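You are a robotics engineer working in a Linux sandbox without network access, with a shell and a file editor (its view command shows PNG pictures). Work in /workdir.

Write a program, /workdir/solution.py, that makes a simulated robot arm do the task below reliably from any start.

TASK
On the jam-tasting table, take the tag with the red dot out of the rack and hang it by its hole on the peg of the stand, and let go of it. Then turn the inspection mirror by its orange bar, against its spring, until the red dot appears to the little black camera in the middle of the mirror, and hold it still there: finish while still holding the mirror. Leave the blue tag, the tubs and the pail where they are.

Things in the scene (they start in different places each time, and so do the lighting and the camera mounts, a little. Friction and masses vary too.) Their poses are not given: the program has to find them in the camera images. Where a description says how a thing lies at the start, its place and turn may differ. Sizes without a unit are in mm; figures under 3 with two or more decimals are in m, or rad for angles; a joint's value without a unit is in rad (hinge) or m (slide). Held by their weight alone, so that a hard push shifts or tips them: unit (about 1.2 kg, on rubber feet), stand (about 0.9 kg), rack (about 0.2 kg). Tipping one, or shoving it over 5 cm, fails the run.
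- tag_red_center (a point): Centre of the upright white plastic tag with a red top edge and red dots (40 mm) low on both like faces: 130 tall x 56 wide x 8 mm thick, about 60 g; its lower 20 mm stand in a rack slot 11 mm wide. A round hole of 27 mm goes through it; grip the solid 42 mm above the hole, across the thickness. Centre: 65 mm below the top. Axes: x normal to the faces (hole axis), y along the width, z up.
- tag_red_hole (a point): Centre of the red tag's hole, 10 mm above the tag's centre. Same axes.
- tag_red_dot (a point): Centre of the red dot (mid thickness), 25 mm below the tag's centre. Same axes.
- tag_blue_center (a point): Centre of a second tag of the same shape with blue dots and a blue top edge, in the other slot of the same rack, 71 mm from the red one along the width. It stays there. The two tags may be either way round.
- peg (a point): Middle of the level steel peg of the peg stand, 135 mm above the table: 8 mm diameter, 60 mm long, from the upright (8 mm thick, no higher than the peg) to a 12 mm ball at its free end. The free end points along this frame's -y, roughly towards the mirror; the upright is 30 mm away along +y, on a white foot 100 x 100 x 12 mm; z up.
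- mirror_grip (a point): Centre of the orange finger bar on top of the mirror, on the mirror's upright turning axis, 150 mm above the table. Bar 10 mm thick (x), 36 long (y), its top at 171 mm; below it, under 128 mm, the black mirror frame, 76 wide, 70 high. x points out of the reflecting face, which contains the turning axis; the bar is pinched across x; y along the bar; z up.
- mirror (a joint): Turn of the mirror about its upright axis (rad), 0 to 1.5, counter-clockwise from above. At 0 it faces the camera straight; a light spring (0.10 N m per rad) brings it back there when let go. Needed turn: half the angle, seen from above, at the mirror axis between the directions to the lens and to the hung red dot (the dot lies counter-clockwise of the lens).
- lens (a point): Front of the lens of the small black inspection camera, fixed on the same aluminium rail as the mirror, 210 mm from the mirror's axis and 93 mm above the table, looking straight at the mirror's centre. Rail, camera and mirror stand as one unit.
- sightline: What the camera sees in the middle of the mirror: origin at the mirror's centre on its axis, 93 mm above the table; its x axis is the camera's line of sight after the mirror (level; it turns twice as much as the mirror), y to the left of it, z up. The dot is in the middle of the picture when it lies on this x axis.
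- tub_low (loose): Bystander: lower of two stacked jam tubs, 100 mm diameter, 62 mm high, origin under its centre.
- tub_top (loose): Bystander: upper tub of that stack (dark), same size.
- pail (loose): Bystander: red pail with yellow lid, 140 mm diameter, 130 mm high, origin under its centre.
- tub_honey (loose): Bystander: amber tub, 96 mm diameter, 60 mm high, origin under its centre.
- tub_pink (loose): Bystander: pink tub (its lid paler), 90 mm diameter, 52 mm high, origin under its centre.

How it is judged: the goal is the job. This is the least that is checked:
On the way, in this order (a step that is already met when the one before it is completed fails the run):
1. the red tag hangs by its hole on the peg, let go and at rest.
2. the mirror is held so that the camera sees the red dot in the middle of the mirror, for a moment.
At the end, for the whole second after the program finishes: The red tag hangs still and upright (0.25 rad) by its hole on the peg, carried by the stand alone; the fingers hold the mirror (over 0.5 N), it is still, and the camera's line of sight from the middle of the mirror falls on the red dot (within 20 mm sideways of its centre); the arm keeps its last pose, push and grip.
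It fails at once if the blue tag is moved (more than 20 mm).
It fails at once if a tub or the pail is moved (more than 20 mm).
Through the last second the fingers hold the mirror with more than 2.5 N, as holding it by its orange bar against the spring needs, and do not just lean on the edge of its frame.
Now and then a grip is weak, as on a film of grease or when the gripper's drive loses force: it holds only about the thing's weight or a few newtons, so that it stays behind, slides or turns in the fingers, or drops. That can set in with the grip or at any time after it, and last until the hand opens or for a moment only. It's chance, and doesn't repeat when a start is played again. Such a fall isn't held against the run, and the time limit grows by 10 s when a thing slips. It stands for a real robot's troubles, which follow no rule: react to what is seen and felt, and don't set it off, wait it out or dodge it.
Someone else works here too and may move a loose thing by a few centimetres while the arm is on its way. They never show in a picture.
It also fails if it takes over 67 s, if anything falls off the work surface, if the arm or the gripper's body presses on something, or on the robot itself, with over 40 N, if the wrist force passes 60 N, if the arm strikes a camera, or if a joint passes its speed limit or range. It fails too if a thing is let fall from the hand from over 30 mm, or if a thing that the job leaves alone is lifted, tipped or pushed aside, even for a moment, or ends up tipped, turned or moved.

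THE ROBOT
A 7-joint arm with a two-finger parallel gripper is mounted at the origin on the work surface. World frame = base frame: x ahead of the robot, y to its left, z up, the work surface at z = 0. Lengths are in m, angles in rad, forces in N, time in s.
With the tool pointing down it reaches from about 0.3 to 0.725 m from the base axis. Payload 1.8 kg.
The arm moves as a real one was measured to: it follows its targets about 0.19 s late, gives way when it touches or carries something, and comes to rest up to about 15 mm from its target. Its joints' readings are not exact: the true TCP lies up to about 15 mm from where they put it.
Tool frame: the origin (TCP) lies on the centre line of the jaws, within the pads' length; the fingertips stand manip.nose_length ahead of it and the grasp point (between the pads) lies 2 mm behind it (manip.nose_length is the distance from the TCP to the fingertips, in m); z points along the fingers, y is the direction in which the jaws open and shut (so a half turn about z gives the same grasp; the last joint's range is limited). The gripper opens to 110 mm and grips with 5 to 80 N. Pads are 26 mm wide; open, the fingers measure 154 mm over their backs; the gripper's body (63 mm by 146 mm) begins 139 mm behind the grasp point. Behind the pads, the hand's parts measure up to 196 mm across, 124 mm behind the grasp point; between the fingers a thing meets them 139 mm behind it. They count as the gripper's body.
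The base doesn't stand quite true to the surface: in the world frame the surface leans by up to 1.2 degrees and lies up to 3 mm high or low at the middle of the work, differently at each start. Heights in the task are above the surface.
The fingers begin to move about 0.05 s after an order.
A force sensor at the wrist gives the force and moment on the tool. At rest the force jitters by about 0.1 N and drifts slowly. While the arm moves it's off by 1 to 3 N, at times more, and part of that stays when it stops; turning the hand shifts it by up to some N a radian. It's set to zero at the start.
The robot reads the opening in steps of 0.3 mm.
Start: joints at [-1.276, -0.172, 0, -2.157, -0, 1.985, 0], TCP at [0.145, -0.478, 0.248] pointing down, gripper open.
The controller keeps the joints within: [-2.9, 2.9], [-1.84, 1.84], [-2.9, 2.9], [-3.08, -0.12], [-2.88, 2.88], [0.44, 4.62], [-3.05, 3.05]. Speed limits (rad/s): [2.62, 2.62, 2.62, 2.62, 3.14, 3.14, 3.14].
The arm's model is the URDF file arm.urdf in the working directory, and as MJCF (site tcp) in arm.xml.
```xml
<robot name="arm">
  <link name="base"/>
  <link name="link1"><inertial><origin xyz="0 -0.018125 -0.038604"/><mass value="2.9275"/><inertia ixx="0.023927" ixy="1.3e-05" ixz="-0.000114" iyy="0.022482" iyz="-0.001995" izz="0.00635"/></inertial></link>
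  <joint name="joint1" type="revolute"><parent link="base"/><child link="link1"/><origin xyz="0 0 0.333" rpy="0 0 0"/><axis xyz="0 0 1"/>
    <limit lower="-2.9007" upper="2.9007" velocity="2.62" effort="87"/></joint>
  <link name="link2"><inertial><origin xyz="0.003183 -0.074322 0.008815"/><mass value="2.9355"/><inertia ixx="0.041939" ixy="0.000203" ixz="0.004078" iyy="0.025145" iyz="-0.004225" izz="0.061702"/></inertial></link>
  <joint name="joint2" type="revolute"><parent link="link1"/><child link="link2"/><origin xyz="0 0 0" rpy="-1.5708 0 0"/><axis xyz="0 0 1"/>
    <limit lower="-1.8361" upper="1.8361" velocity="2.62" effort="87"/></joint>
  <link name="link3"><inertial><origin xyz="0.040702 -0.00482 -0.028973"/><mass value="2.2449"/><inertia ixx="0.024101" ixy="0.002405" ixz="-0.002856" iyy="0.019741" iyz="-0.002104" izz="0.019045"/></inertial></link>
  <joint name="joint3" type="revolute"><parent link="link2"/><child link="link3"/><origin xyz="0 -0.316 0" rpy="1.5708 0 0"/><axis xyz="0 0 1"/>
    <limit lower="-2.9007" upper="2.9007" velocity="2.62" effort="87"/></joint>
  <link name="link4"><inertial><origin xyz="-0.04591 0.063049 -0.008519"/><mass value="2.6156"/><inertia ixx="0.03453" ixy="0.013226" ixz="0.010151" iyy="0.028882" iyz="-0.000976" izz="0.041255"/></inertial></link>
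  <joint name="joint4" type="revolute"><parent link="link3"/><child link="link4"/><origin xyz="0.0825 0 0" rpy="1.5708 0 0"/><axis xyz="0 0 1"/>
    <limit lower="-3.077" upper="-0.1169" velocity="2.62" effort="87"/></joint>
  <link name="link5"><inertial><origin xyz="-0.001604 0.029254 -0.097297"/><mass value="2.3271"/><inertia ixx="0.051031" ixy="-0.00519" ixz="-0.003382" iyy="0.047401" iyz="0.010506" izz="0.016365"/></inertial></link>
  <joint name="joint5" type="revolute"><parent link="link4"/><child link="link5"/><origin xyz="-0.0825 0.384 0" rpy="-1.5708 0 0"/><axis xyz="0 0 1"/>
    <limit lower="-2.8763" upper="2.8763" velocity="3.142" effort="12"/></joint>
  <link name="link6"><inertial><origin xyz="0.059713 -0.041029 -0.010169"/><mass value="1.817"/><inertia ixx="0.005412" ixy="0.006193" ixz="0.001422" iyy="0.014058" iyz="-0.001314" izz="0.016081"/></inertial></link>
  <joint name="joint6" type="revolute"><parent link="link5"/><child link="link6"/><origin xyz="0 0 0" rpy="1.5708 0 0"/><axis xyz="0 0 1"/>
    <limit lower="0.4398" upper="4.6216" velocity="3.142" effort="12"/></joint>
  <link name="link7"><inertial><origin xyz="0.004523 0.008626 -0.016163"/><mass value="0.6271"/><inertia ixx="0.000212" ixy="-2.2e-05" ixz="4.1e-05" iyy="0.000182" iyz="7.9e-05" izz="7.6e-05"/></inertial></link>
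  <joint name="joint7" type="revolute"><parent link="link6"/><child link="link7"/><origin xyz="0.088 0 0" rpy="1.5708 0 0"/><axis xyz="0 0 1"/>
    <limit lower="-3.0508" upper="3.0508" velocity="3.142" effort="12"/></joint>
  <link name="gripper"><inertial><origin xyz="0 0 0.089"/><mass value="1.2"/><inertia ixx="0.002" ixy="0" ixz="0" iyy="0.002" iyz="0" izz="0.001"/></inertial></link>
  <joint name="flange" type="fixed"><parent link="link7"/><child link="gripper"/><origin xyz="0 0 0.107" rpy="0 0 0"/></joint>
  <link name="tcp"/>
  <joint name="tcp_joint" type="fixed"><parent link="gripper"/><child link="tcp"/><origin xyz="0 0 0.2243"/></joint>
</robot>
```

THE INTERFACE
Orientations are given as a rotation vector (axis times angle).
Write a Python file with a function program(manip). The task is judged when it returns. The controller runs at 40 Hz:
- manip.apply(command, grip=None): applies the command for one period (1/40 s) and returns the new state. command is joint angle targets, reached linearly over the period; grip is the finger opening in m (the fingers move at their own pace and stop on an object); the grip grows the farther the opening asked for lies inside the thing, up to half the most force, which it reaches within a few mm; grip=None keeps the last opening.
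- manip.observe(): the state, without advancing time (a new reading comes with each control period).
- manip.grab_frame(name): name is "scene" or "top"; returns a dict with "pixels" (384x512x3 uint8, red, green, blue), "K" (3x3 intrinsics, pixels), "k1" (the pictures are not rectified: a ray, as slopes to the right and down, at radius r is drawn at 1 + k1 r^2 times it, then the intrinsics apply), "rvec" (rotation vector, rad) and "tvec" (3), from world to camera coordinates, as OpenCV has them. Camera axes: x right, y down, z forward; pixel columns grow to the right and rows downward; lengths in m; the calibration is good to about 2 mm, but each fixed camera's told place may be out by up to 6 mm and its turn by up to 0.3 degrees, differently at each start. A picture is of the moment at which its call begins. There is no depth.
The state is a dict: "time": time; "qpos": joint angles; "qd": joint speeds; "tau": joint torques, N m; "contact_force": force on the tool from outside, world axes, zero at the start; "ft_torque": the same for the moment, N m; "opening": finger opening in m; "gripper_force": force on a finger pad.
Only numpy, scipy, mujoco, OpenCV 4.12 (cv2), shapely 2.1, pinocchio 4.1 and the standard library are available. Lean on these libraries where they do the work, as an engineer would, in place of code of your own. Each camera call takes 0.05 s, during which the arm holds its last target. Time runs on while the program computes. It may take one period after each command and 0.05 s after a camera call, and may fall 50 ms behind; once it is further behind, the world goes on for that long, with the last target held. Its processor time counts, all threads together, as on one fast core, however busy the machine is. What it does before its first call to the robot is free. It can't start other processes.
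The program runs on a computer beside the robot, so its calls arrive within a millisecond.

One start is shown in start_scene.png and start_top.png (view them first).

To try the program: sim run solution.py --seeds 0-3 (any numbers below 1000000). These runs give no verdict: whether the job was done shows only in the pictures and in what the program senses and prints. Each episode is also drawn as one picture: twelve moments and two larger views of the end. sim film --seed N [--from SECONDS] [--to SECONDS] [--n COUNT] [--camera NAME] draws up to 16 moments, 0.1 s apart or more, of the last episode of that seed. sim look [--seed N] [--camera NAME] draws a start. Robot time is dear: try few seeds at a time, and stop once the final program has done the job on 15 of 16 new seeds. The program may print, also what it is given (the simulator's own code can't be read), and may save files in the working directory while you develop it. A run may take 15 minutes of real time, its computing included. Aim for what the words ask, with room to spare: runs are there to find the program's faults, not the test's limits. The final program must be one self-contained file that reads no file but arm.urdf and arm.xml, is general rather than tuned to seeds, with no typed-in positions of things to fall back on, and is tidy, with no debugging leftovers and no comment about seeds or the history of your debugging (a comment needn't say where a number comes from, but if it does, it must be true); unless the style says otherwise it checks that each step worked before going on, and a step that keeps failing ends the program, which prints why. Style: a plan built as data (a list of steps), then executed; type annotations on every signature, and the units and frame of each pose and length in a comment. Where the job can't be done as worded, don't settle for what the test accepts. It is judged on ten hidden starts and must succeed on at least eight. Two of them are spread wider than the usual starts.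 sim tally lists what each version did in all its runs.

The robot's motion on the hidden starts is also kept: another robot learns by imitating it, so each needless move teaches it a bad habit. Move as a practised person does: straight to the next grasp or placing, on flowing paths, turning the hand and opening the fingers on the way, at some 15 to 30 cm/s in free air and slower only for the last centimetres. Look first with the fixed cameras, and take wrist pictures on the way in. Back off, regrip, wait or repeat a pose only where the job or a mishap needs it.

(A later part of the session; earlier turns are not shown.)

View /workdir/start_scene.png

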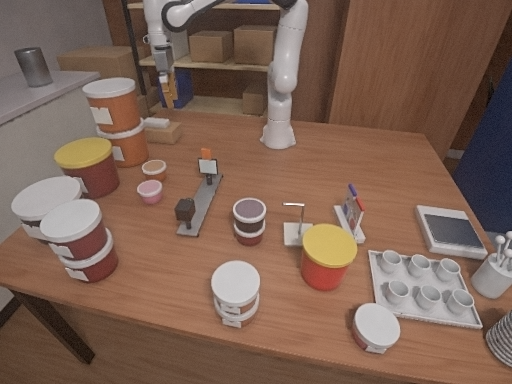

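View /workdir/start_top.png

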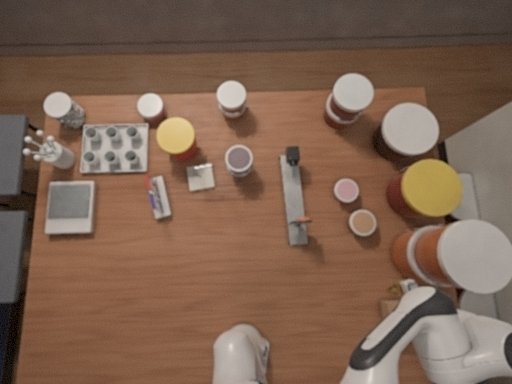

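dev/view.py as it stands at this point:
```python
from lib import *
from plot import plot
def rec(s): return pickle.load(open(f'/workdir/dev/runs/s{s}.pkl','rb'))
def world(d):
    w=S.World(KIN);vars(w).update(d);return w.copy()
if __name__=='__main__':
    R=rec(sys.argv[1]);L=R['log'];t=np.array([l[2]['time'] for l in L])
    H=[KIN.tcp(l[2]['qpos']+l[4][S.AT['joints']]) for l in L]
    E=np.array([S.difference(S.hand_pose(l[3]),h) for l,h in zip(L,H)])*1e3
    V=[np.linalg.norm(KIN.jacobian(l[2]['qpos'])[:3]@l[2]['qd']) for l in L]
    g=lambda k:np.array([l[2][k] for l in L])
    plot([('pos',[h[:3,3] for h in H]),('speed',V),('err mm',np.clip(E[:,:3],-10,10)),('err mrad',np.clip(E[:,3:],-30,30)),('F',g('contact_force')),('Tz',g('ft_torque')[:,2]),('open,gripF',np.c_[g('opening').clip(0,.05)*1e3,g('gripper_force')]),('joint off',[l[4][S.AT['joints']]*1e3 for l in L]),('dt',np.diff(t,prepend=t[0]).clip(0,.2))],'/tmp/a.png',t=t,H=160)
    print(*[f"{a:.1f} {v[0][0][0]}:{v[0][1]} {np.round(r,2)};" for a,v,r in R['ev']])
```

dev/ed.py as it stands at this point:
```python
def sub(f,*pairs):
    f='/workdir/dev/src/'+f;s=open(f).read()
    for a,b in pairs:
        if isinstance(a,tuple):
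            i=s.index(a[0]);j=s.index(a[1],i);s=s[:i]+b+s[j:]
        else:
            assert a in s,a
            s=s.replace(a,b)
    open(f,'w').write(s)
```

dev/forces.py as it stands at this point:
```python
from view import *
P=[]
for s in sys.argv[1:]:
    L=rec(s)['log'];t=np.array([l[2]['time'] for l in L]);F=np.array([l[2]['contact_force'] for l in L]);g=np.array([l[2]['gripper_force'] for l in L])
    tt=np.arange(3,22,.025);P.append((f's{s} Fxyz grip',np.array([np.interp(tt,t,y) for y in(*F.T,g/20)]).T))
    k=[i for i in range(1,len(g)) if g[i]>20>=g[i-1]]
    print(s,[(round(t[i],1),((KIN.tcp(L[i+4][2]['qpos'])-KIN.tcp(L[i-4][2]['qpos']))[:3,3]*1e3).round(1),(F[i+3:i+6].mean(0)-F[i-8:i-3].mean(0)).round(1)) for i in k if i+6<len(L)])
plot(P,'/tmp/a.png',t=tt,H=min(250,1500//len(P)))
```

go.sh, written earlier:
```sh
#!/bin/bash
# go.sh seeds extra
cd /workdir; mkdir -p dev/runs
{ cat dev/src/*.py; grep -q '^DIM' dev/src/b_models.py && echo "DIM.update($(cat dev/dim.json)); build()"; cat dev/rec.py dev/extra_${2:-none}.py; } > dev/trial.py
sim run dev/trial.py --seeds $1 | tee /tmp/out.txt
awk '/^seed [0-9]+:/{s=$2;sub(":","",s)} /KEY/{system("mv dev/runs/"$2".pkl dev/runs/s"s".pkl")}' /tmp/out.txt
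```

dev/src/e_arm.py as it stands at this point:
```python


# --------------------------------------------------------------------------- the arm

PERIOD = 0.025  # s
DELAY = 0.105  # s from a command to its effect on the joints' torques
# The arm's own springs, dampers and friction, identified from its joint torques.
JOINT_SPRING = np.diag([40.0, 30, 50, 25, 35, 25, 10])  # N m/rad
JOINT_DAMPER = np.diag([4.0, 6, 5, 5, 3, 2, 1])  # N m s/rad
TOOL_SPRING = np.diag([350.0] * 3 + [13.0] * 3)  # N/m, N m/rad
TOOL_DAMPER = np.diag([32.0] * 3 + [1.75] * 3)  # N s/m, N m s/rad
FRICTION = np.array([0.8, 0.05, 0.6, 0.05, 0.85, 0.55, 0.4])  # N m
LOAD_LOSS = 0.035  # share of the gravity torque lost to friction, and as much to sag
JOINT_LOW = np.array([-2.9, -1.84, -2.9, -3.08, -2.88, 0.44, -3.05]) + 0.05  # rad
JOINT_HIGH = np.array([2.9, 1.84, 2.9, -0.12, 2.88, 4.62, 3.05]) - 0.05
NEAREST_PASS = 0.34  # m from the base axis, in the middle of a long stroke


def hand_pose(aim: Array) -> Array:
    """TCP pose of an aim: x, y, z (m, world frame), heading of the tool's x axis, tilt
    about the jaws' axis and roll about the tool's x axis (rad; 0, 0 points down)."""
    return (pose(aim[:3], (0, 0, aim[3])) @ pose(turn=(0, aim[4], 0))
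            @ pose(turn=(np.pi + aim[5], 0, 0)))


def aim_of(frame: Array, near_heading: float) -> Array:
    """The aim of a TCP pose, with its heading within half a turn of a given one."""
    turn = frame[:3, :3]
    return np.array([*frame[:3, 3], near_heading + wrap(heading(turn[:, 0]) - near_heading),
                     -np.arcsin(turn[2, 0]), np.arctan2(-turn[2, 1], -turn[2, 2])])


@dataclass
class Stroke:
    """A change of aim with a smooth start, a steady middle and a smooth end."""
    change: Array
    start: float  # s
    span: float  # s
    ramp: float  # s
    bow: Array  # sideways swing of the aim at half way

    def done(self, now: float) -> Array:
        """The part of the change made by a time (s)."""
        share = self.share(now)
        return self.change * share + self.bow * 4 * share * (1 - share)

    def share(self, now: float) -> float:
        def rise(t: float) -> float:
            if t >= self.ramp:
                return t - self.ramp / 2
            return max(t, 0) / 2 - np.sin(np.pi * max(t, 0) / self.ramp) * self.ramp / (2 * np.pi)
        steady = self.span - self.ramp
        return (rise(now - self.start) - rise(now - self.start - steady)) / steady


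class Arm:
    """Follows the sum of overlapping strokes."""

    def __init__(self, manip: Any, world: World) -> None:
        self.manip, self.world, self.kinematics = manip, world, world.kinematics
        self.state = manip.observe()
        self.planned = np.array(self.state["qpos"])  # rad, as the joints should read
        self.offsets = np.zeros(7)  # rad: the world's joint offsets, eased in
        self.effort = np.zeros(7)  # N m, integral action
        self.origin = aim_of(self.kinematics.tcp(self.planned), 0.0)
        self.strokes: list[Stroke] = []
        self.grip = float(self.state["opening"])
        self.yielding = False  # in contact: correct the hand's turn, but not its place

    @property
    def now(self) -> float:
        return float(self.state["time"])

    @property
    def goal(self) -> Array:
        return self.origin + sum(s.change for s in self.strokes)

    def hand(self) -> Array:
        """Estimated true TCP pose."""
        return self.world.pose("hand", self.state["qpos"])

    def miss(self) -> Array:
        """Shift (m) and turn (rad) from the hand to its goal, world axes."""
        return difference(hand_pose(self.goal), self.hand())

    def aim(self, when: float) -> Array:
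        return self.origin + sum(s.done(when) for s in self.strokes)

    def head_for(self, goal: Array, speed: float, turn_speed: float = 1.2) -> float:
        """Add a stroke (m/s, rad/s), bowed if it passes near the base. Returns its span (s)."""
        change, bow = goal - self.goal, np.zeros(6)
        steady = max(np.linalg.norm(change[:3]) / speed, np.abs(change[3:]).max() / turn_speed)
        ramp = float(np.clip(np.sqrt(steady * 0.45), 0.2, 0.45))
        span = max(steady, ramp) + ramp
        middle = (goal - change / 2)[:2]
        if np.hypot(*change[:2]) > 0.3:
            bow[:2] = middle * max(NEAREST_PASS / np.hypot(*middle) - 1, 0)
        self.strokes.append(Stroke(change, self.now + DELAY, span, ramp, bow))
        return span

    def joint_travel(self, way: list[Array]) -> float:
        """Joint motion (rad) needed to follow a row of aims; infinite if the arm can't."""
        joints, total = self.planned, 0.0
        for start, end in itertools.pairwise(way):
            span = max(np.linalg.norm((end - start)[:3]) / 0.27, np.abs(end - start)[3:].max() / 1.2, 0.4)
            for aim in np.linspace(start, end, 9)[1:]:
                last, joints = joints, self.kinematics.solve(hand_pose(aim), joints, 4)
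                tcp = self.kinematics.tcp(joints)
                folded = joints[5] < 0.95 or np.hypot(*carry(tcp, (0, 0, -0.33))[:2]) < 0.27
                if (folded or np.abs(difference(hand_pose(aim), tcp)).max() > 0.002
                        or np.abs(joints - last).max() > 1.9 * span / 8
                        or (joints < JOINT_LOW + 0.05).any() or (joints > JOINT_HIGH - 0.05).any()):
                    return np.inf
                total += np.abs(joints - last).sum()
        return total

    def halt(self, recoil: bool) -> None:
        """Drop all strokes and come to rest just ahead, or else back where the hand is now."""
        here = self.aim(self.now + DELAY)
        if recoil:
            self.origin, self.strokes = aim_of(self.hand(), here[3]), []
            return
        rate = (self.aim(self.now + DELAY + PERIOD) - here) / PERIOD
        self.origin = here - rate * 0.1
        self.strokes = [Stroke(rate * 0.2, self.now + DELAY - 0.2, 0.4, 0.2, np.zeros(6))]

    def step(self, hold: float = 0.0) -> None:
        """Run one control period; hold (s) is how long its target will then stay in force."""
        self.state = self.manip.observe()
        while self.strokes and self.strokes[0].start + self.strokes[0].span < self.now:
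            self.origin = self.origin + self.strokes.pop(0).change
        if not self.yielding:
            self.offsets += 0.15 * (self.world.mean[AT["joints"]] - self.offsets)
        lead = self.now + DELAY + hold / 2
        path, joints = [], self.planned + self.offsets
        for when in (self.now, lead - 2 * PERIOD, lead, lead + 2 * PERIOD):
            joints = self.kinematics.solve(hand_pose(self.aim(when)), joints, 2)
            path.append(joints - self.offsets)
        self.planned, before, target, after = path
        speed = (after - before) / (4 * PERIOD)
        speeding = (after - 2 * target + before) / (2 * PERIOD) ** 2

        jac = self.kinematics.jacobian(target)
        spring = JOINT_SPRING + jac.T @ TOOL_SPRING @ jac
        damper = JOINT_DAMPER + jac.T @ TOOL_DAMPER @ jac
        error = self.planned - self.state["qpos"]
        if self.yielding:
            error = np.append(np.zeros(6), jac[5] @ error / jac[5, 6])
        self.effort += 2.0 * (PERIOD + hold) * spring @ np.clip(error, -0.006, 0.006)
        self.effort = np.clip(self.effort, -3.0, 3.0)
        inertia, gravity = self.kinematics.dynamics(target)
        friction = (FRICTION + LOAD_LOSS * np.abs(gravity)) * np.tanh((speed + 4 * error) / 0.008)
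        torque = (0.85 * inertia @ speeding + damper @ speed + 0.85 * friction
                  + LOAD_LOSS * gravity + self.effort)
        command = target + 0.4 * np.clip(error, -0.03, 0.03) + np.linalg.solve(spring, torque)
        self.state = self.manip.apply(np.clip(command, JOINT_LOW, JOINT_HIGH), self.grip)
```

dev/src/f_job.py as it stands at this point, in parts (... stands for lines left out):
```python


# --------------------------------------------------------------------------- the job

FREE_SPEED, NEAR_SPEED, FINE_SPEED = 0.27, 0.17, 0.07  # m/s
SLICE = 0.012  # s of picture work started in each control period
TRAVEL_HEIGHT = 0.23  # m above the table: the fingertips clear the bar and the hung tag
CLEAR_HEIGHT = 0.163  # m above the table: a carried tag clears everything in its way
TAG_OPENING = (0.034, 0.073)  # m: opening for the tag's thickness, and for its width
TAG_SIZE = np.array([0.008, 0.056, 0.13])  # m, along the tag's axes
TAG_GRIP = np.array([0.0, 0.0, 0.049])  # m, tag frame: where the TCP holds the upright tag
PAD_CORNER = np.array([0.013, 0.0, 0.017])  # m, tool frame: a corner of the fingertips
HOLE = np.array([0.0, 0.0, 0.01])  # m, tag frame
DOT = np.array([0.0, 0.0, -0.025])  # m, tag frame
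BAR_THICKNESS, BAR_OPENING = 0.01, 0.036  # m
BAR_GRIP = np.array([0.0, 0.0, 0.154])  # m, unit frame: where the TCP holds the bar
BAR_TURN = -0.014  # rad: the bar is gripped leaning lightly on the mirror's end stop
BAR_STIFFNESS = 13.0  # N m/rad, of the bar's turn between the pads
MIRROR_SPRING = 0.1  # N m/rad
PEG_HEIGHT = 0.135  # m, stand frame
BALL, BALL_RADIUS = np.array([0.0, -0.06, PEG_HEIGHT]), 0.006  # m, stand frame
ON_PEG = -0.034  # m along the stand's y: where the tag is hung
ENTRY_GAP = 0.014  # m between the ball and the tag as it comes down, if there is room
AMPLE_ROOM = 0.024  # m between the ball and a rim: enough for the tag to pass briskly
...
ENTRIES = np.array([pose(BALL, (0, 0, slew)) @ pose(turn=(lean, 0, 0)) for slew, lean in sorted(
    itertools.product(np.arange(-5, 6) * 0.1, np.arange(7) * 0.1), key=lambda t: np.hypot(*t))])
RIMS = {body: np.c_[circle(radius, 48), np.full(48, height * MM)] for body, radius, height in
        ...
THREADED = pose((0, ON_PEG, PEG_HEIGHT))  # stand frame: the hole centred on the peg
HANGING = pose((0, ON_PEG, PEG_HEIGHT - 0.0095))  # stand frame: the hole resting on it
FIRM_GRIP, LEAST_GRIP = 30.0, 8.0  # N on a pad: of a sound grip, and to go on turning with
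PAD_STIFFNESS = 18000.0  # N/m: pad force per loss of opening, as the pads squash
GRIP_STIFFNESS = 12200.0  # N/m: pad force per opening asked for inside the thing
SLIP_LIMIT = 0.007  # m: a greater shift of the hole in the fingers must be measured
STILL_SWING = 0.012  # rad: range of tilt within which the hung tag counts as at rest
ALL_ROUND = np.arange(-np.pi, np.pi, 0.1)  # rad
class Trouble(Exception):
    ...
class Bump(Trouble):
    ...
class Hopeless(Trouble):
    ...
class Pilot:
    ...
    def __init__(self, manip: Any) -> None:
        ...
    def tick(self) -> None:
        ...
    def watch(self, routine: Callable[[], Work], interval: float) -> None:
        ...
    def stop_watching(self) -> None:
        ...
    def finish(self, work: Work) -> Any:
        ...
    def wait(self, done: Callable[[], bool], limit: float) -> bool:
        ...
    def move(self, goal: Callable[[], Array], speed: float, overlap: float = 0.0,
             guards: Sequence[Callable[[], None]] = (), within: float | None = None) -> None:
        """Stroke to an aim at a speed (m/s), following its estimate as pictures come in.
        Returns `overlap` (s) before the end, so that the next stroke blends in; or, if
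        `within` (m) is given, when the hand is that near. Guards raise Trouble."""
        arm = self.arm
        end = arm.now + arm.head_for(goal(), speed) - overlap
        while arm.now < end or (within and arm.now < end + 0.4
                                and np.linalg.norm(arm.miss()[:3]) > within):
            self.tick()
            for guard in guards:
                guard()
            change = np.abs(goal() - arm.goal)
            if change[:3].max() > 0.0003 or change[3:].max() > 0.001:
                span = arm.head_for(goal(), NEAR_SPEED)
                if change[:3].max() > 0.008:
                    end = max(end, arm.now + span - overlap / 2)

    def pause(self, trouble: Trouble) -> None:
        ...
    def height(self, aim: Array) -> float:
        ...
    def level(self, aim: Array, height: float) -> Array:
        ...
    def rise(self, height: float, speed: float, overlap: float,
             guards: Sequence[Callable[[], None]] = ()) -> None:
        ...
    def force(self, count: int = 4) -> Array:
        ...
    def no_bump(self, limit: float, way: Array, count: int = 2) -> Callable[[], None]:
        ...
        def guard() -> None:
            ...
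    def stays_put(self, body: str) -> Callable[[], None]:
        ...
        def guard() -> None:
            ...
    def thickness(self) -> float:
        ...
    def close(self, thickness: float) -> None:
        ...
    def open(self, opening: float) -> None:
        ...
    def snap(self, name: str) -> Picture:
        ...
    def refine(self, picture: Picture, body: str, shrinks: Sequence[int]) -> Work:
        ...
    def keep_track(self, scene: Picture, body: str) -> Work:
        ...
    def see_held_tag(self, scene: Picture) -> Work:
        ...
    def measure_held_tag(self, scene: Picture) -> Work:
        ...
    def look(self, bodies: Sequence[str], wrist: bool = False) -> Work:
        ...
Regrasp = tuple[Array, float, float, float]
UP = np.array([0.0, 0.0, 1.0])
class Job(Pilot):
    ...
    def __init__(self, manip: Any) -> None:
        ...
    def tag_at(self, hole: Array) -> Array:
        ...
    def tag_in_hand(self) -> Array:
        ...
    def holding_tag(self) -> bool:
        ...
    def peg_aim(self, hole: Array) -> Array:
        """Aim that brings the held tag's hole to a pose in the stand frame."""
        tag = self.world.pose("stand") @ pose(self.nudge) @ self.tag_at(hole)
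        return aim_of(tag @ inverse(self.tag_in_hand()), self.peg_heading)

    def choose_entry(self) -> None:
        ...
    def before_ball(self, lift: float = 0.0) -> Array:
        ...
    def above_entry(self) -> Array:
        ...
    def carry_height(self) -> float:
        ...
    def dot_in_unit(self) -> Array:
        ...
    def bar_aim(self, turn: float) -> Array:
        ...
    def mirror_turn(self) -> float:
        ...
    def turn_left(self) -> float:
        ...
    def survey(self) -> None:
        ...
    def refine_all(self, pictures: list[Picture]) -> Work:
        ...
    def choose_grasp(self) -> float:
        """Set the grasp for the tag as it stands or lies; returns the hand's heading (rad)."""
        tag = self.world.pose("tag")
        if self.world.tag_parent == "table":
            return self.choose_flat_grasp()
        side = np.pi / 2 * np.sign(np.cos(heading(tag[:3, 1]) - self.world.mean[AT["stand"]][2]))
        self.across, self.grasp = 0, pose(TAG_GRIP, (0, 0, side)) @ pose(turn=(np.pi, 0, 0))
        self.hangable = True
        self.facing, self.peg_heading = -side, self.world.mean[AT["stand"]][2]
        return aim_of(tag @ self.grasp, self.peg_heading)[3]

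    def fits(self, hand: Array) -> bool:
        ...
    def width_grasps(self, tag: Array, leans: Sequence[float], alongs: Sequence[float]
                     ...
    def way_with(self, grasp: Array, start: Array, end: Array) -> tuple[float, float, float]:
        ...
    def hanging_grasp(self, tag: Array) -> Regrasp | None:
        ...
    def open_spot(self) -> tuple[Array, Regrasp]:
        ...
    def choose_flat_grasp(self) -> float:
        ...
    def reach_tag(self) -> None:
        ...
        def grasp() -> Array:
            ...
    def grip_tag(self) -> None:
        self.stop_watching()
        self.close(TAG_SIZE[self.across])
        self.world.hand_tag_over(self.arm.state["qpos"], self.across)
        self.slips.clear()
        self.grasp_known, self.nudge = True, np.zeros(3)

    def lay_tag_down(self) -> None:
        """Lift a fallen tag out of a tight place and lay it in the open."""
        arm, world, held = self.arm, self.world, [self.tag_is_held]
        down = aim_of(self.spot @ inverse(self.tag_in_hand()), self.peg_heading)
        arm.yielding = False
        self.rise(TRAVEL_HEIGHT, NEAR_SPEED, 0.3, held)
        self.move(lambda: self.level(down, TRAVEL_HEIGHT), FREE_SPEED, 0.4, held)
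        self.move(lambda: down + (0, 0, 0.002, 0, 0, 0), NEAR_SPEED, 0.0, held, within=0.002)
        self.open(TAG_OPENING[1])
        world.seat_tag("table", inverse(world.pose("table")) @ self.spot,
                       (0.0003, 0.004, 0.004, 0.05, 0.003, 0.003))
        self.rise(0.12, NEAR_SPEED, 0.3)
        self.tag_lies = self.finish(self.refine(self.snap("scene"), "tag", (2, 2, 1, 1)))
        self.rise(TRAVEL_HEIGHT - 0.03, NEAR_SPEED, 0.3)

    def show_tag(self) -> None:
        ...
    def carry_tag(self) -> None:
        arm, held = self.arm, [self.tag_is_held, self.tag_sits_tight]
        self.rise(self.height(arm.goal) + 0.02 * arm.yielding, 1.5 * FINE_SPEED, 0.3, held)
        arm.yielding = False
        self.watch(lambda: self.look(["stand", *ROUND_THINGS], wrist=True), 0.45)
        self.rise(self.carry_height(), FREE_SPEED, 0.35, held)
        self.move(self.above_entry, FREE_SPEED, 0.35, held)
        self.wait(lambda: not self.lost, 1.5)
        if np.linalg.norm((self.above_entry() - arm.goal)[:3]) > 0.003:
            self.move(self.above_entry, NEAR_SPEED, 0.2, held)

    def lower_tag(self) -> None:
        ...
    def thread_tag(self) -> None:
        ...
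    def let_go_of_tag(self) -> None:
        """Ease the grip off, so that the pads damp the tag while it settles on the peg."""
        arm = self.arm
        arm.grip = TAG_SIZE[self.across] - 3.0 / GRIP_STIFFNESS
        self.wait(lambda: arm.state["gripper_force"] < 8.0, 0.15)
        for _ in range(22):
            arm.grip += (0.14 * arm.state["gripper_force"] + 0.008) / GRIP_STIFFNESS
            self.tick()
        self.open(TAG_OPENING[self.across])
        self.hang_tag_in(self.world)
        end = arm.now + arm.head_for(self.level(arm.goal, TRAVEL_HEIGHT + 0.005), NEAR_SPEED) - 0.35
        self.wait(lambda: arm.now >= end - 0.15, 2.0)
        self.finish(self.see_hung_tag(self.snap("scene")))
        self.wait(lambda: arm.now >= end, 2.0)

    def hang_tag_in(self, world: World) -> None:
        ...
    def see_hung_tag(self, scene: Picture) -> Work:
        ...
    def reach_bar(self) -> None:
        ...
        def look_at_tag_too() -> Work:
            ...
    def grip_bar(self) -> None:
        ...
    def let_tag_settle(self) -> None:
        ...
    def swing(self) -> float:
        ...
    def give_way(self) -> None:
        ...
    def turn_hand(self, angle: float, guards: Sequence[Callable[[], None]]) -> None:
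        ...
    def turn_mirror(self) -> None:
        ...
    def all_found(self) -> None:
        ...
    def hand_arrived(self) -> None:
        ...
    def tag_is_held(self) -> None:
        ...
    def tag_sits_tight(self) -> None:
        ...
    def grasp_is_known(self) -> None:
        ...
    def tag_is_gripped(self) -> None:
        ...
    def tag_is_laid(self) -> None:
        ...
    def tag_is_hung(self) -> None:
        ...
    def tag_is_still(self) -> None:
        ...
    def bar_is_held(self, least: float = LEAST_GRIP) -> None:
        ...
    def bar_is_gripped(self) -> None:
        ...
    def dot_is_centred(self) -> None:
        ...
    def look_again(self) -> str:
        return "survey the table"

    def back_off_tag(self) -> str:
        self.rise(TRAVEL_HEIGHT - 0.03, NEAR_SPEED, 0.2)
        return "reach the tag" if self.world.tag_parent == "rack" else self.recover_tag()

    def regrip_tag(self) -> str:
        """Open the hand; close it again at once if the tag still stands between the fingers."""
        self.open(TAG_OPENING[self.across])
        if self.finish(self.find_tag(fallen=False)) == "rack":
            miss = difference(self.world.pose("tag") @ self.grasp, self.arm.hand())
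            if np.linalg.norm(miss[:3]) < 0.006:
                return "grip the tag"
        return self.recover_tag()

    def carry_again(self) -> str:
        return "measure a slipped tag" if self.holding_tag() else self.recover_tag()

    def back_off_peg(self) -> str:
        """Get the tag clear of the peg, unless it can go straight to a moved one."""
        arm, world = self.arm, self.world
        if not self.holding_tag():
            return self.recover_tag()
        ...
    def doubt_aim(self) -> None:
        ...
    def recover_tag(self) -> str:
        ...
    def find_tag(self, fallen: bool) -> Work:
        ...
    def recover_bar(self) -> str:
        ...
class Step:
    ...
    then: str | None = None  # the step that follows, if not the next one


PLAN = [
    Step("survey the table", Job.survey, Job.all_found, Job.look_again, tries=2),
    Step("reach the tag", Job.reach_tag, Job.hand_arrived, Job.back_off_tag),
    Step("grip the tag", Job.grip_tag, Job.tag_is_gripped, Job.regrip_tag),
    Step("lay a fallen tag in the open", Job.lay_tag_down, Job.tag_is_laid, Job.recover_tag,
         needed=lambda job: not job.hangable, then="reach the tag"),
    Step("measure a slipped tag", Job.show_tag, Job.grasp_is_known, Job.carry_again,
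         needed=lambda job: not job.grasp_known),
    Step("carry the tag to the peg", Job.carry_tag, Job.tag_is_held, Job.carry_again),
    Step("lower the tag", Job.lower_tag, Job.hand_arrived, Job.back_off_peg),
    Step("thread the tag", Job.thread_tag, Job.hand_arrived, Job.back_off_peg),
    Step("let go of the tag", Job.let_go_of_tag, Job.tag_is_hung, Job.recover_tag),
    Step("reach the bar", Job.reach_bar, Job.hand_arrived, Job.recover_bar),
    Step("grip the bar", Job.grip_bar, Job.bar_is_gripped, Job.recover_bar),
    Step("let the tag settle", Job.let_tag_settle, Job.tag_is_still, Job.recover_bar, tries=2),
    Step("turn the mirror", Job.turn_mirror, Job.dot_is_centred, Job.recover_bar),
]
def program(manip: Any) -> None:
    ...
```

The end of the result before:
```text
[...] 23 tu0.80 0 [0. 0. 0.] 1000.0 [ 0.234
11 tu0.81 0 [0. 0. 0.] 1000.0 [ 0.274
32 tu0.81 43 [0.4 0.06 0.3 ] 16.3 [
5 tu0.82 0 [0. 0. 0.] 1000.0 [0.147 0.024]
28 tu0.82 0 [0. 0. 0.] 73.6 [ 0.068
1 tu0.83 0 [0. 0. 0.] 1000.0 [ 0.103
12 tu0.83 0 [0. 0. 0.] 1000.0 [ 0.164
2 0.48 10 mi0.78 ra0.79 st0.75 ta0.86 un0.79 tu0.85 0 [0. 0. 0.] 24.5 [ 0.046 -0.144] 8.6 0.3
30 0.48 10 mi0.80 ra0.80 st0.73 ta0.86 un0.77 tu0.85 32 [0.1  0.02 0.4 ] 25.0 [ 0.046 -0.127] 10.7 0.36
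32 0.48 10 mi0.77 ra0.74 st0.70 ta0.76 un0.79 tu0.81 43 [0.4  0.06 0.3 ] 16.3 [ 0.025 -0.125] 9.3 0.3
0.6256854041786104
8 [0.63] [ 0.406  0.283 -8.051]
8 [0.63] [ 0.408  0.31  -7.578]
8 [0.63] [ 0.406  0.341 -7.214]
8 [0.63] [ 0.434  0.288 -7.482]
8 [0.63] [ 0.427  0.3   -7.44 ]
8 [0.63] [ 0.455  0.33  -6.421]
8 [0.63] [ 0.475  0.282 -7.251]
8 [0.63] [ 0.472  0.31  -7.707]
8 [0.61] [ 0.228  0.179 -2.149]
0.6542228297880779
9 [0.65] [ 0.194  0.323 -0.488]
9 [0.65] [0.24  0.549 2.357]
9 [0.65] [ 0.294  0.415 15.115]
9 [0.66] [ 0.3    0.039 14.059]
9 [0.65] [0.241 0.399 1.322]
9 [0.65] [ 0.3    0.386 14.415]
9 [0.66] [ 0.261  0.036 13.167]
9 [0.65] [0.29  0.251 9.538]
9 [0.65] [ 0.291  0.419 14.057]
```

```bash
cd /workdir; dev/go.sh 32,30,34,2
```

```text
seed 32: ran (22.85 s)
  peaks (forces smoothed over 0.04 s; joint_speed as a share of its limit): {'wrist_N': 4.28, 'joint_speed': 0.4}
  printed:
    6.0 s, carry the tag to the peg: the tag isn't between the fingers
    Done at 21.6 s: the tag hangs and the mirror is held on its dot
    KEY 1481868
seed 30: ran (18.17 s)
  peaks (forces smoothed over 0.04 s; joint_speed as a share of its limit): {'wrist_N': 4.42, 'joint_speed': 0.41}
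  printed:
    Done at 16.9 s: the tag hangs and the mirror is held on its dot
    KEY 1284582
seed 34: ran (18.74 s, 0.07 s of it while the program computed)
  peaks (forces smoothed over 0.04 s; joint_speed as a share of its limit): {'wrist_N': 5.45, 'joint_speed': 0.32}
  printed:
    Done at 17.4 s: the tag hangs and the mirror is held on its dot
    KEY 1511936
seed 2: ran (16.97 s)
  peaks (forces smoothed over 0.04 s; joint_speed as a share of its limit): {'wrist_N': 4.69, 'joint_speed': 0.41}; upsets: ['stand was moved 19 mm at 4.6 s']
  printed:
    Done at 15.7 s: the tag hangs and the mirror is held on its dot
    KEY 1689424
seed 2 drawn, picture: /workdir/pics/film_73_2.png
seed 30 drawn, picture: /workdir/pics/film_73_30.png
seed 32 drawn, picture: /workdir/pics/film_73_32.png
seed 34 drawn, picture: /workdir/pics/film_73_34.png
4 run
```

View /workdir/pics/film_73_32.png

```bash
cd /workdir/dev; sim tally | tail -3; OMP_NUM_THREADS=1 python view.py 32 >/dev/null
```

View /tmp/a.png

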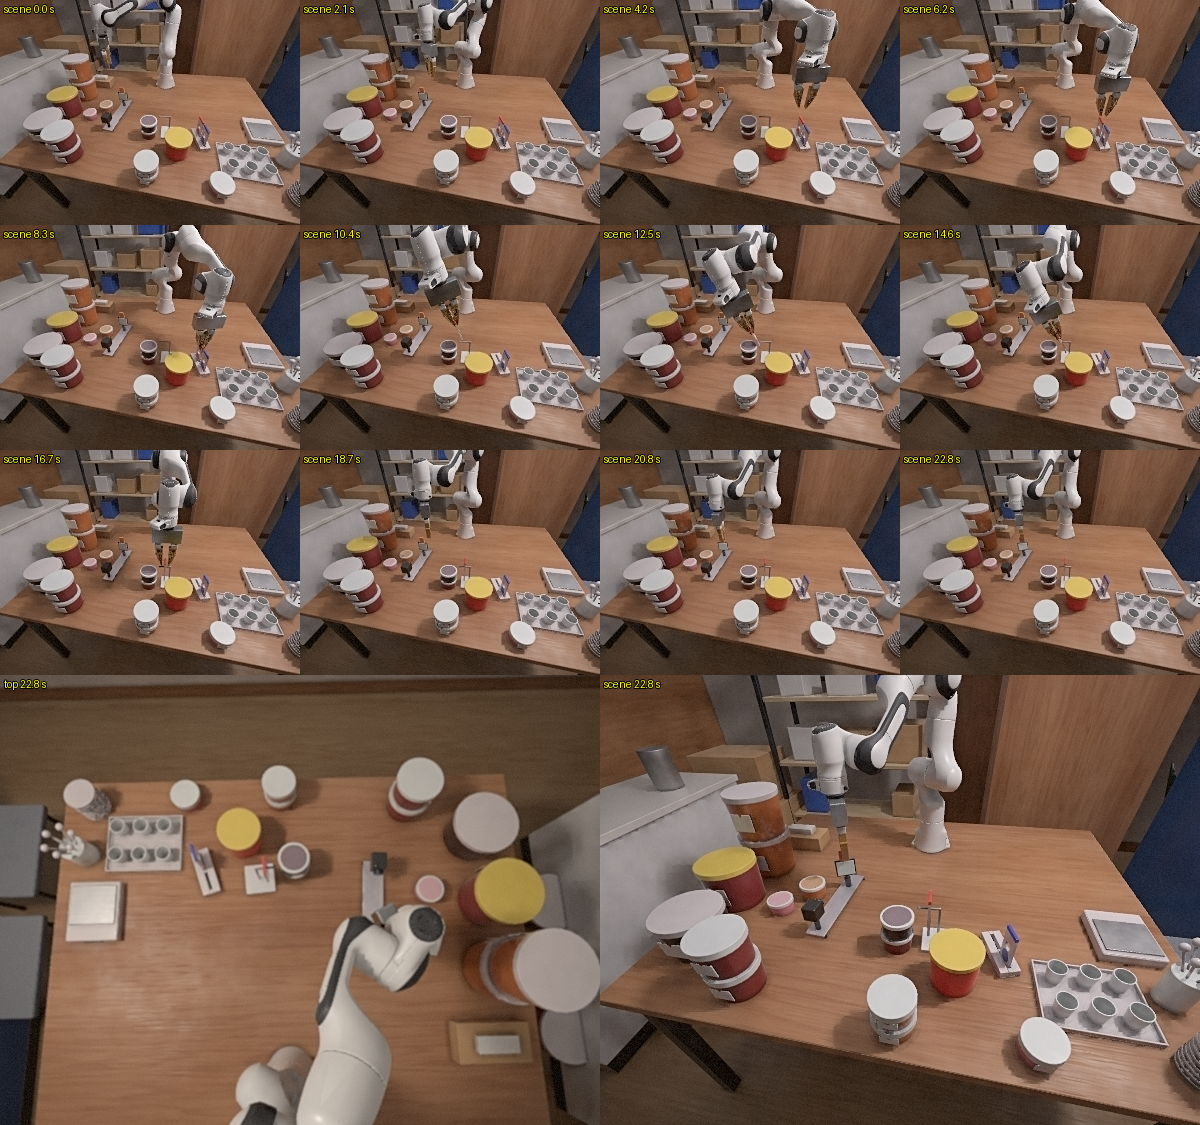

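```text
version 16, dev/trial.py: 2 runs, on seeds 9-10; peak wrist force 6 N, highest fall 119 mm, largest shift of a thing to be left alone 4 mm
version 17, dev/trial.py: 4 runs, on seeds 2,30,32,34; peak wrist force 6 N, highest fall 0 mm, largest shift of a thing to be left alone 3 mm
The program as it stands hasn't run.
```

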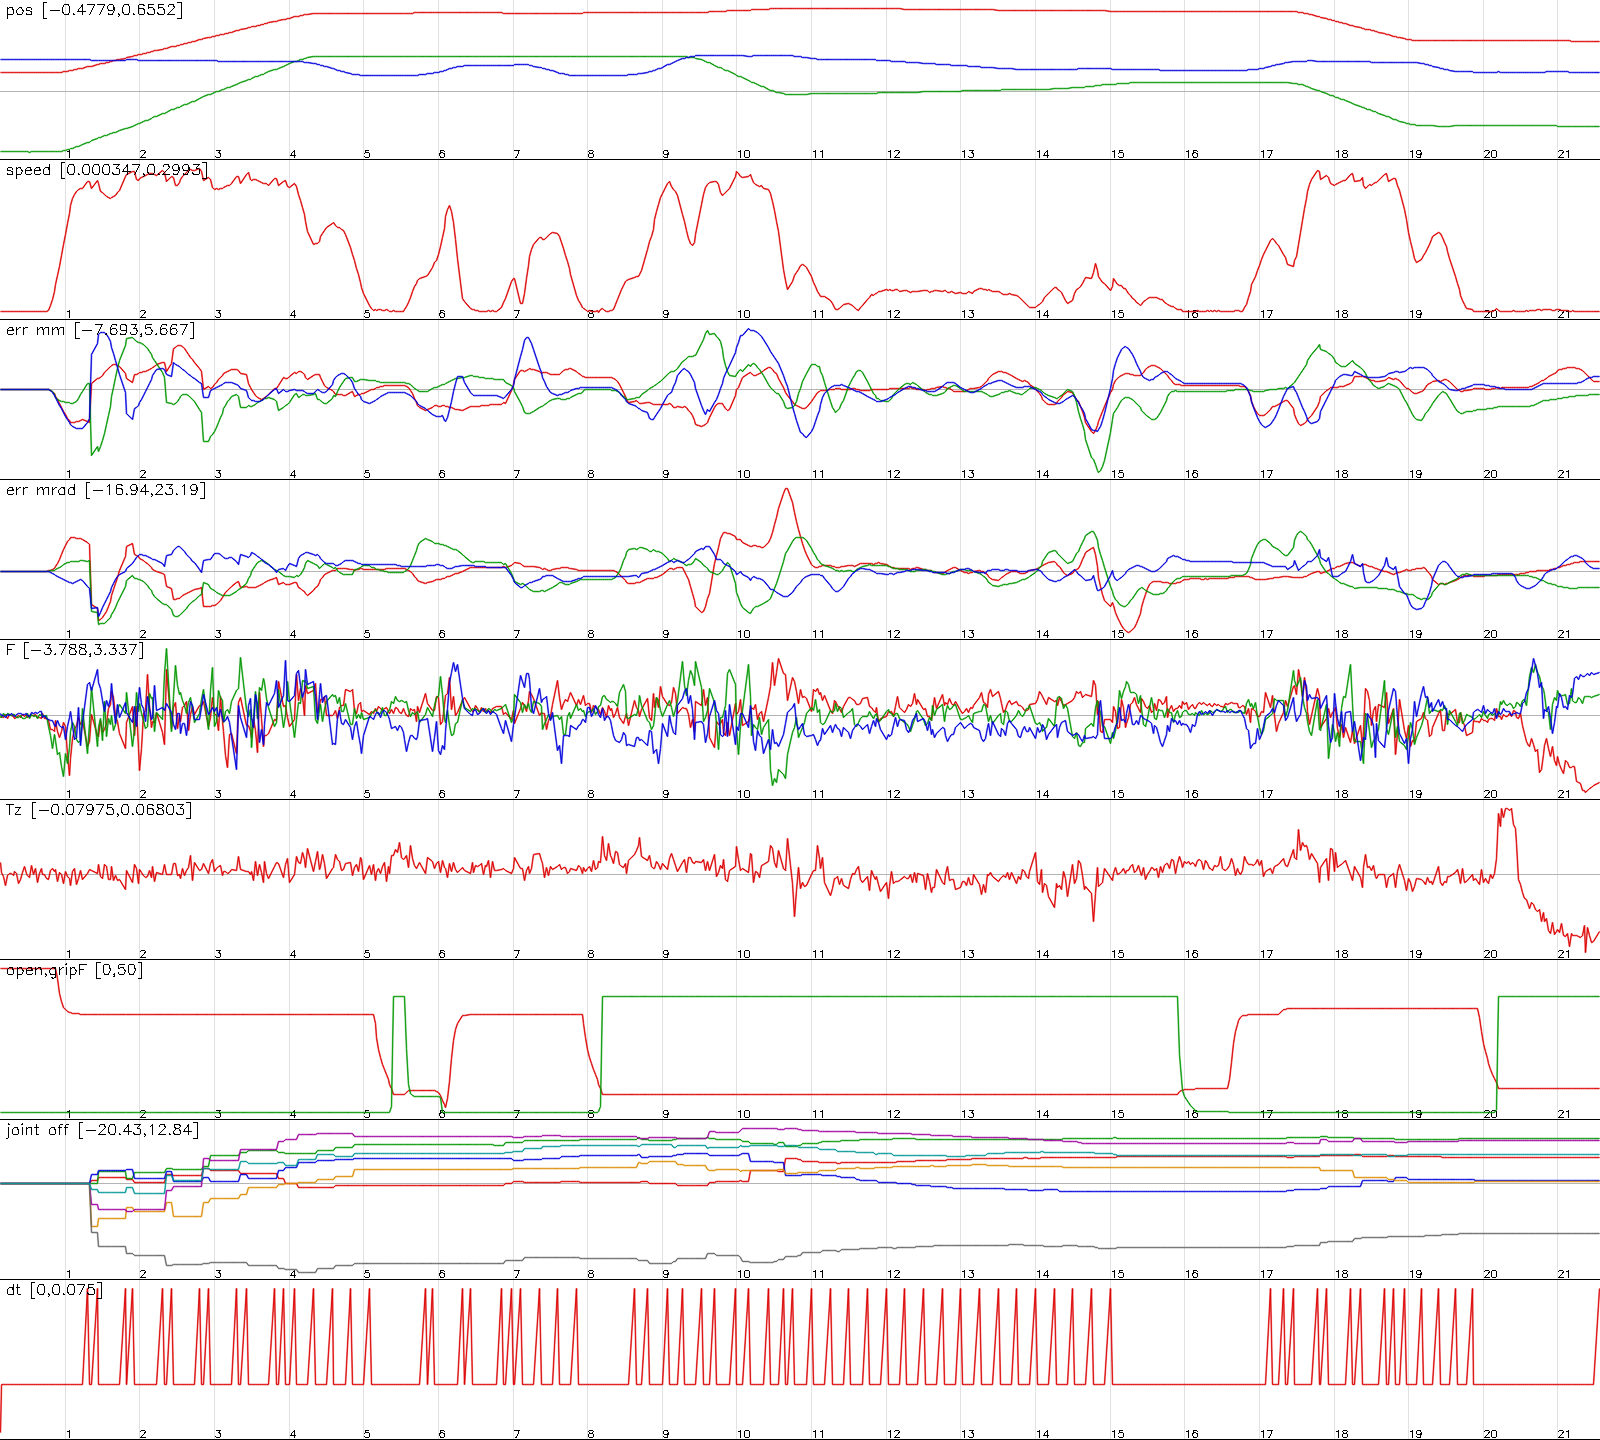

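```bash
cd /workdir/dev; cat > /tmp/e.py <<'E'
import sys;sys.path.insert(0,'/workdir/dev')
from ed import sub
sub('e_arm.py',('turn_speed: float = 1.2) -> float:','turn_speed: float) -> float:'))
sub('f_job.py',
('FREE_SPEED, NEAR_SPEED, FINE_SPEED = 0.27, 0.17, 0.07  # m/s\n','FREE_SPEED, NEAR_SPEED, FINE_SPEED = 0.27, 0.17, 0.07  # m/s\nTURN_SPEED = 1.2  # rad/s, of the hand in free air\n'),
('arm.head_for(goal(), speed) - overlap','arm.head_for(goal(), speed, TURN_SPEED * min(speed / NEAR_SPEED, 1)) - overlap'),
('arm.head_for(goal(), NEAR_SPEED)','arm.head_for(goal(), NEAR_SPEED, TURN_SPEED)'),
('''        end = arm.now + arm.head_for(self.level(arm.goal, TRAVEL_HEIGHT + 0.005), NEAR_SPEED) - 0.35
        self.wait(lambda: arm.now >= end - 0.15, 2.0)
''','''        self.rise(TRAVEL_HEIGHT + 0.005, NEAR_SPEED, 0.5)
        end = arm.now + 0.15
'''),
('''        self.rise(self.height(arm.goal) + 0.02 * arm.yielding, 1.5 * FINE_SPEED, 0.3, held)
        arm.yielding = False
''',''),
('''    def lay_tag_down(self)''','''    def lift_tag(self) -> None:
        self.rise(self.height(self.arm.goal) + 0.02, 1.5 * FINE_SPEED, 0.3, [self.tag_is_gripped])
        self.arm.yielding = False

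    def lay_tag_down(self)'''),
('''self.peg_heading)
        arm.yielding = False
''','''self.peg_heading)
'''),
('arm, world, held = self.arm, self.world, [self.tag_is_held]\n        down','world, held = self.world, [self.tag_is_held]\n        down'),
(('    def regrip_tag(','    def carry_again('),'''    def regrip_tag(self) -> str:
        """Open the hand; close it again at once if the tag still stands between the fingers."""
        arm = self.arm
        self.open(TAG_OPENING[self.across])
        if self.finish(self.find_tag(fallen=False)) == "rack":
            grasp = aim_of(self.world.pose("tag") @ self.grasp, arm.goal[3])
            if np.hypot(*(grasp - arm.goal)[:2]) < 0.008:
                self.move(lambda: grasp, NEAR_SPEED, 0.1, within=0.002)
                return "grip the tag"
        return self.recover_tag()

'''),
('''return "measure a slipped tag" if self.holding_tag() else self.recover_tag()''','''if self.holding_tag():
            return "measure a slipped tag"
        return self.regrip_tag() if self.across == 0 else self.recover_tag()'''),
('''    Step("lay a fallen''','''    Step("lift the tag", Job.lift_tag, Job.tag_is_gripped, Job.regrip_tag),
    Step("lay a fallen'''),
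)
E
python /tmp/e.py
cat > rackshift.py <<'E'
from view import *
for s in sys.argv[1:]:
    R=rec(s);P=[p for p in R['pics'] if p[0]=='scene'];L=R['log']
    tg=next(l[2]['time'] for l in L if l[2]['gripper_force']>20)
    w0=world([p for p in P if p[2]['time']<tg-.2][-1][3]);o=[]
    for n,f,st,wd in P:
        if not (tg-.7<st['time']<tg-.2 or tg+1<st['time']<tg+2): continue
        w=world(wd);w.mean[:15]=w0.mean[:15];w.cov[:]=np.eye(len(w.mean))*1e-12;w.reset('rack',w0.mean[S.AT['rack']],(.005,.005,.05))
        sc=run(w.fit([(pic(n,f,st),'rack')],(2,2,1,1,1)))
        d=S.inverse(w0.pose('rack'))@w.pose('rack');o.append((st['time']>tg,*d[:2,3]*1e3,S.heading(d[:3,0])*1e3))
    o=np.array(o);print(s,w0.mean[S.AT['rack']],(o[o[:,0]>0].mean(0)-o[o[:,0]==0].mean(0))[1:].round(1))
E
OMP_NUM_THREADS=1 python rackshift.py 2 30 32 34; OMP_NUM_THREADS=1 python forces.py 2 30 32 34
```

```text
2 [ 0.494  0.267 -2.244] [  0.5   0.2 -14.7]
30 [ 0.443  0.441 -1.033] [-0.5  0.3 -6.2]
32 [0.651 0.284 1.867] [-0.9  0.4  7. ]
34 [0.404 0.429 1.929] [-0.2  0.2  6.5]
2 [(np.float64(5.2), array([0., 0., 0.]), array([ 0.1,  0. , -0.4])), (np.float64(14.3), array([ 0.5, -0.1,  0.2]), array([-0.4,  0. , -0.8]))]
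30 [(np.float64(5.7), array([ 0.4, -0.4,  0. ]), array([ 0.4, -0.5, -0.2])), (np.float64(15.7), array([ 0.8, -0.1,  0.3]), array([-0.2,  0. ,  0.1]))]
32 [(np.float64(5.4), array([-0. ,  0. , -0.1]), array([-0.1,  0.6, -0.8])), (np.float64(8.2), array([-0.,  0., -0.]), array([-0.1,  0.5, -0.5])), (np.float64(20.2), array([ 0. , -0.2,  0. ]), array([0.2, 0.6, 0. ]))]
34 [(np.float64(5.4), array([ 0.1, -0. ,  0. ]), array([-0. ,  0.1, -0.6])), (np.float64(15.2), array([-1. , -0.1, -0.2]), array([-3.9,  0.2,  2.6]))]
```

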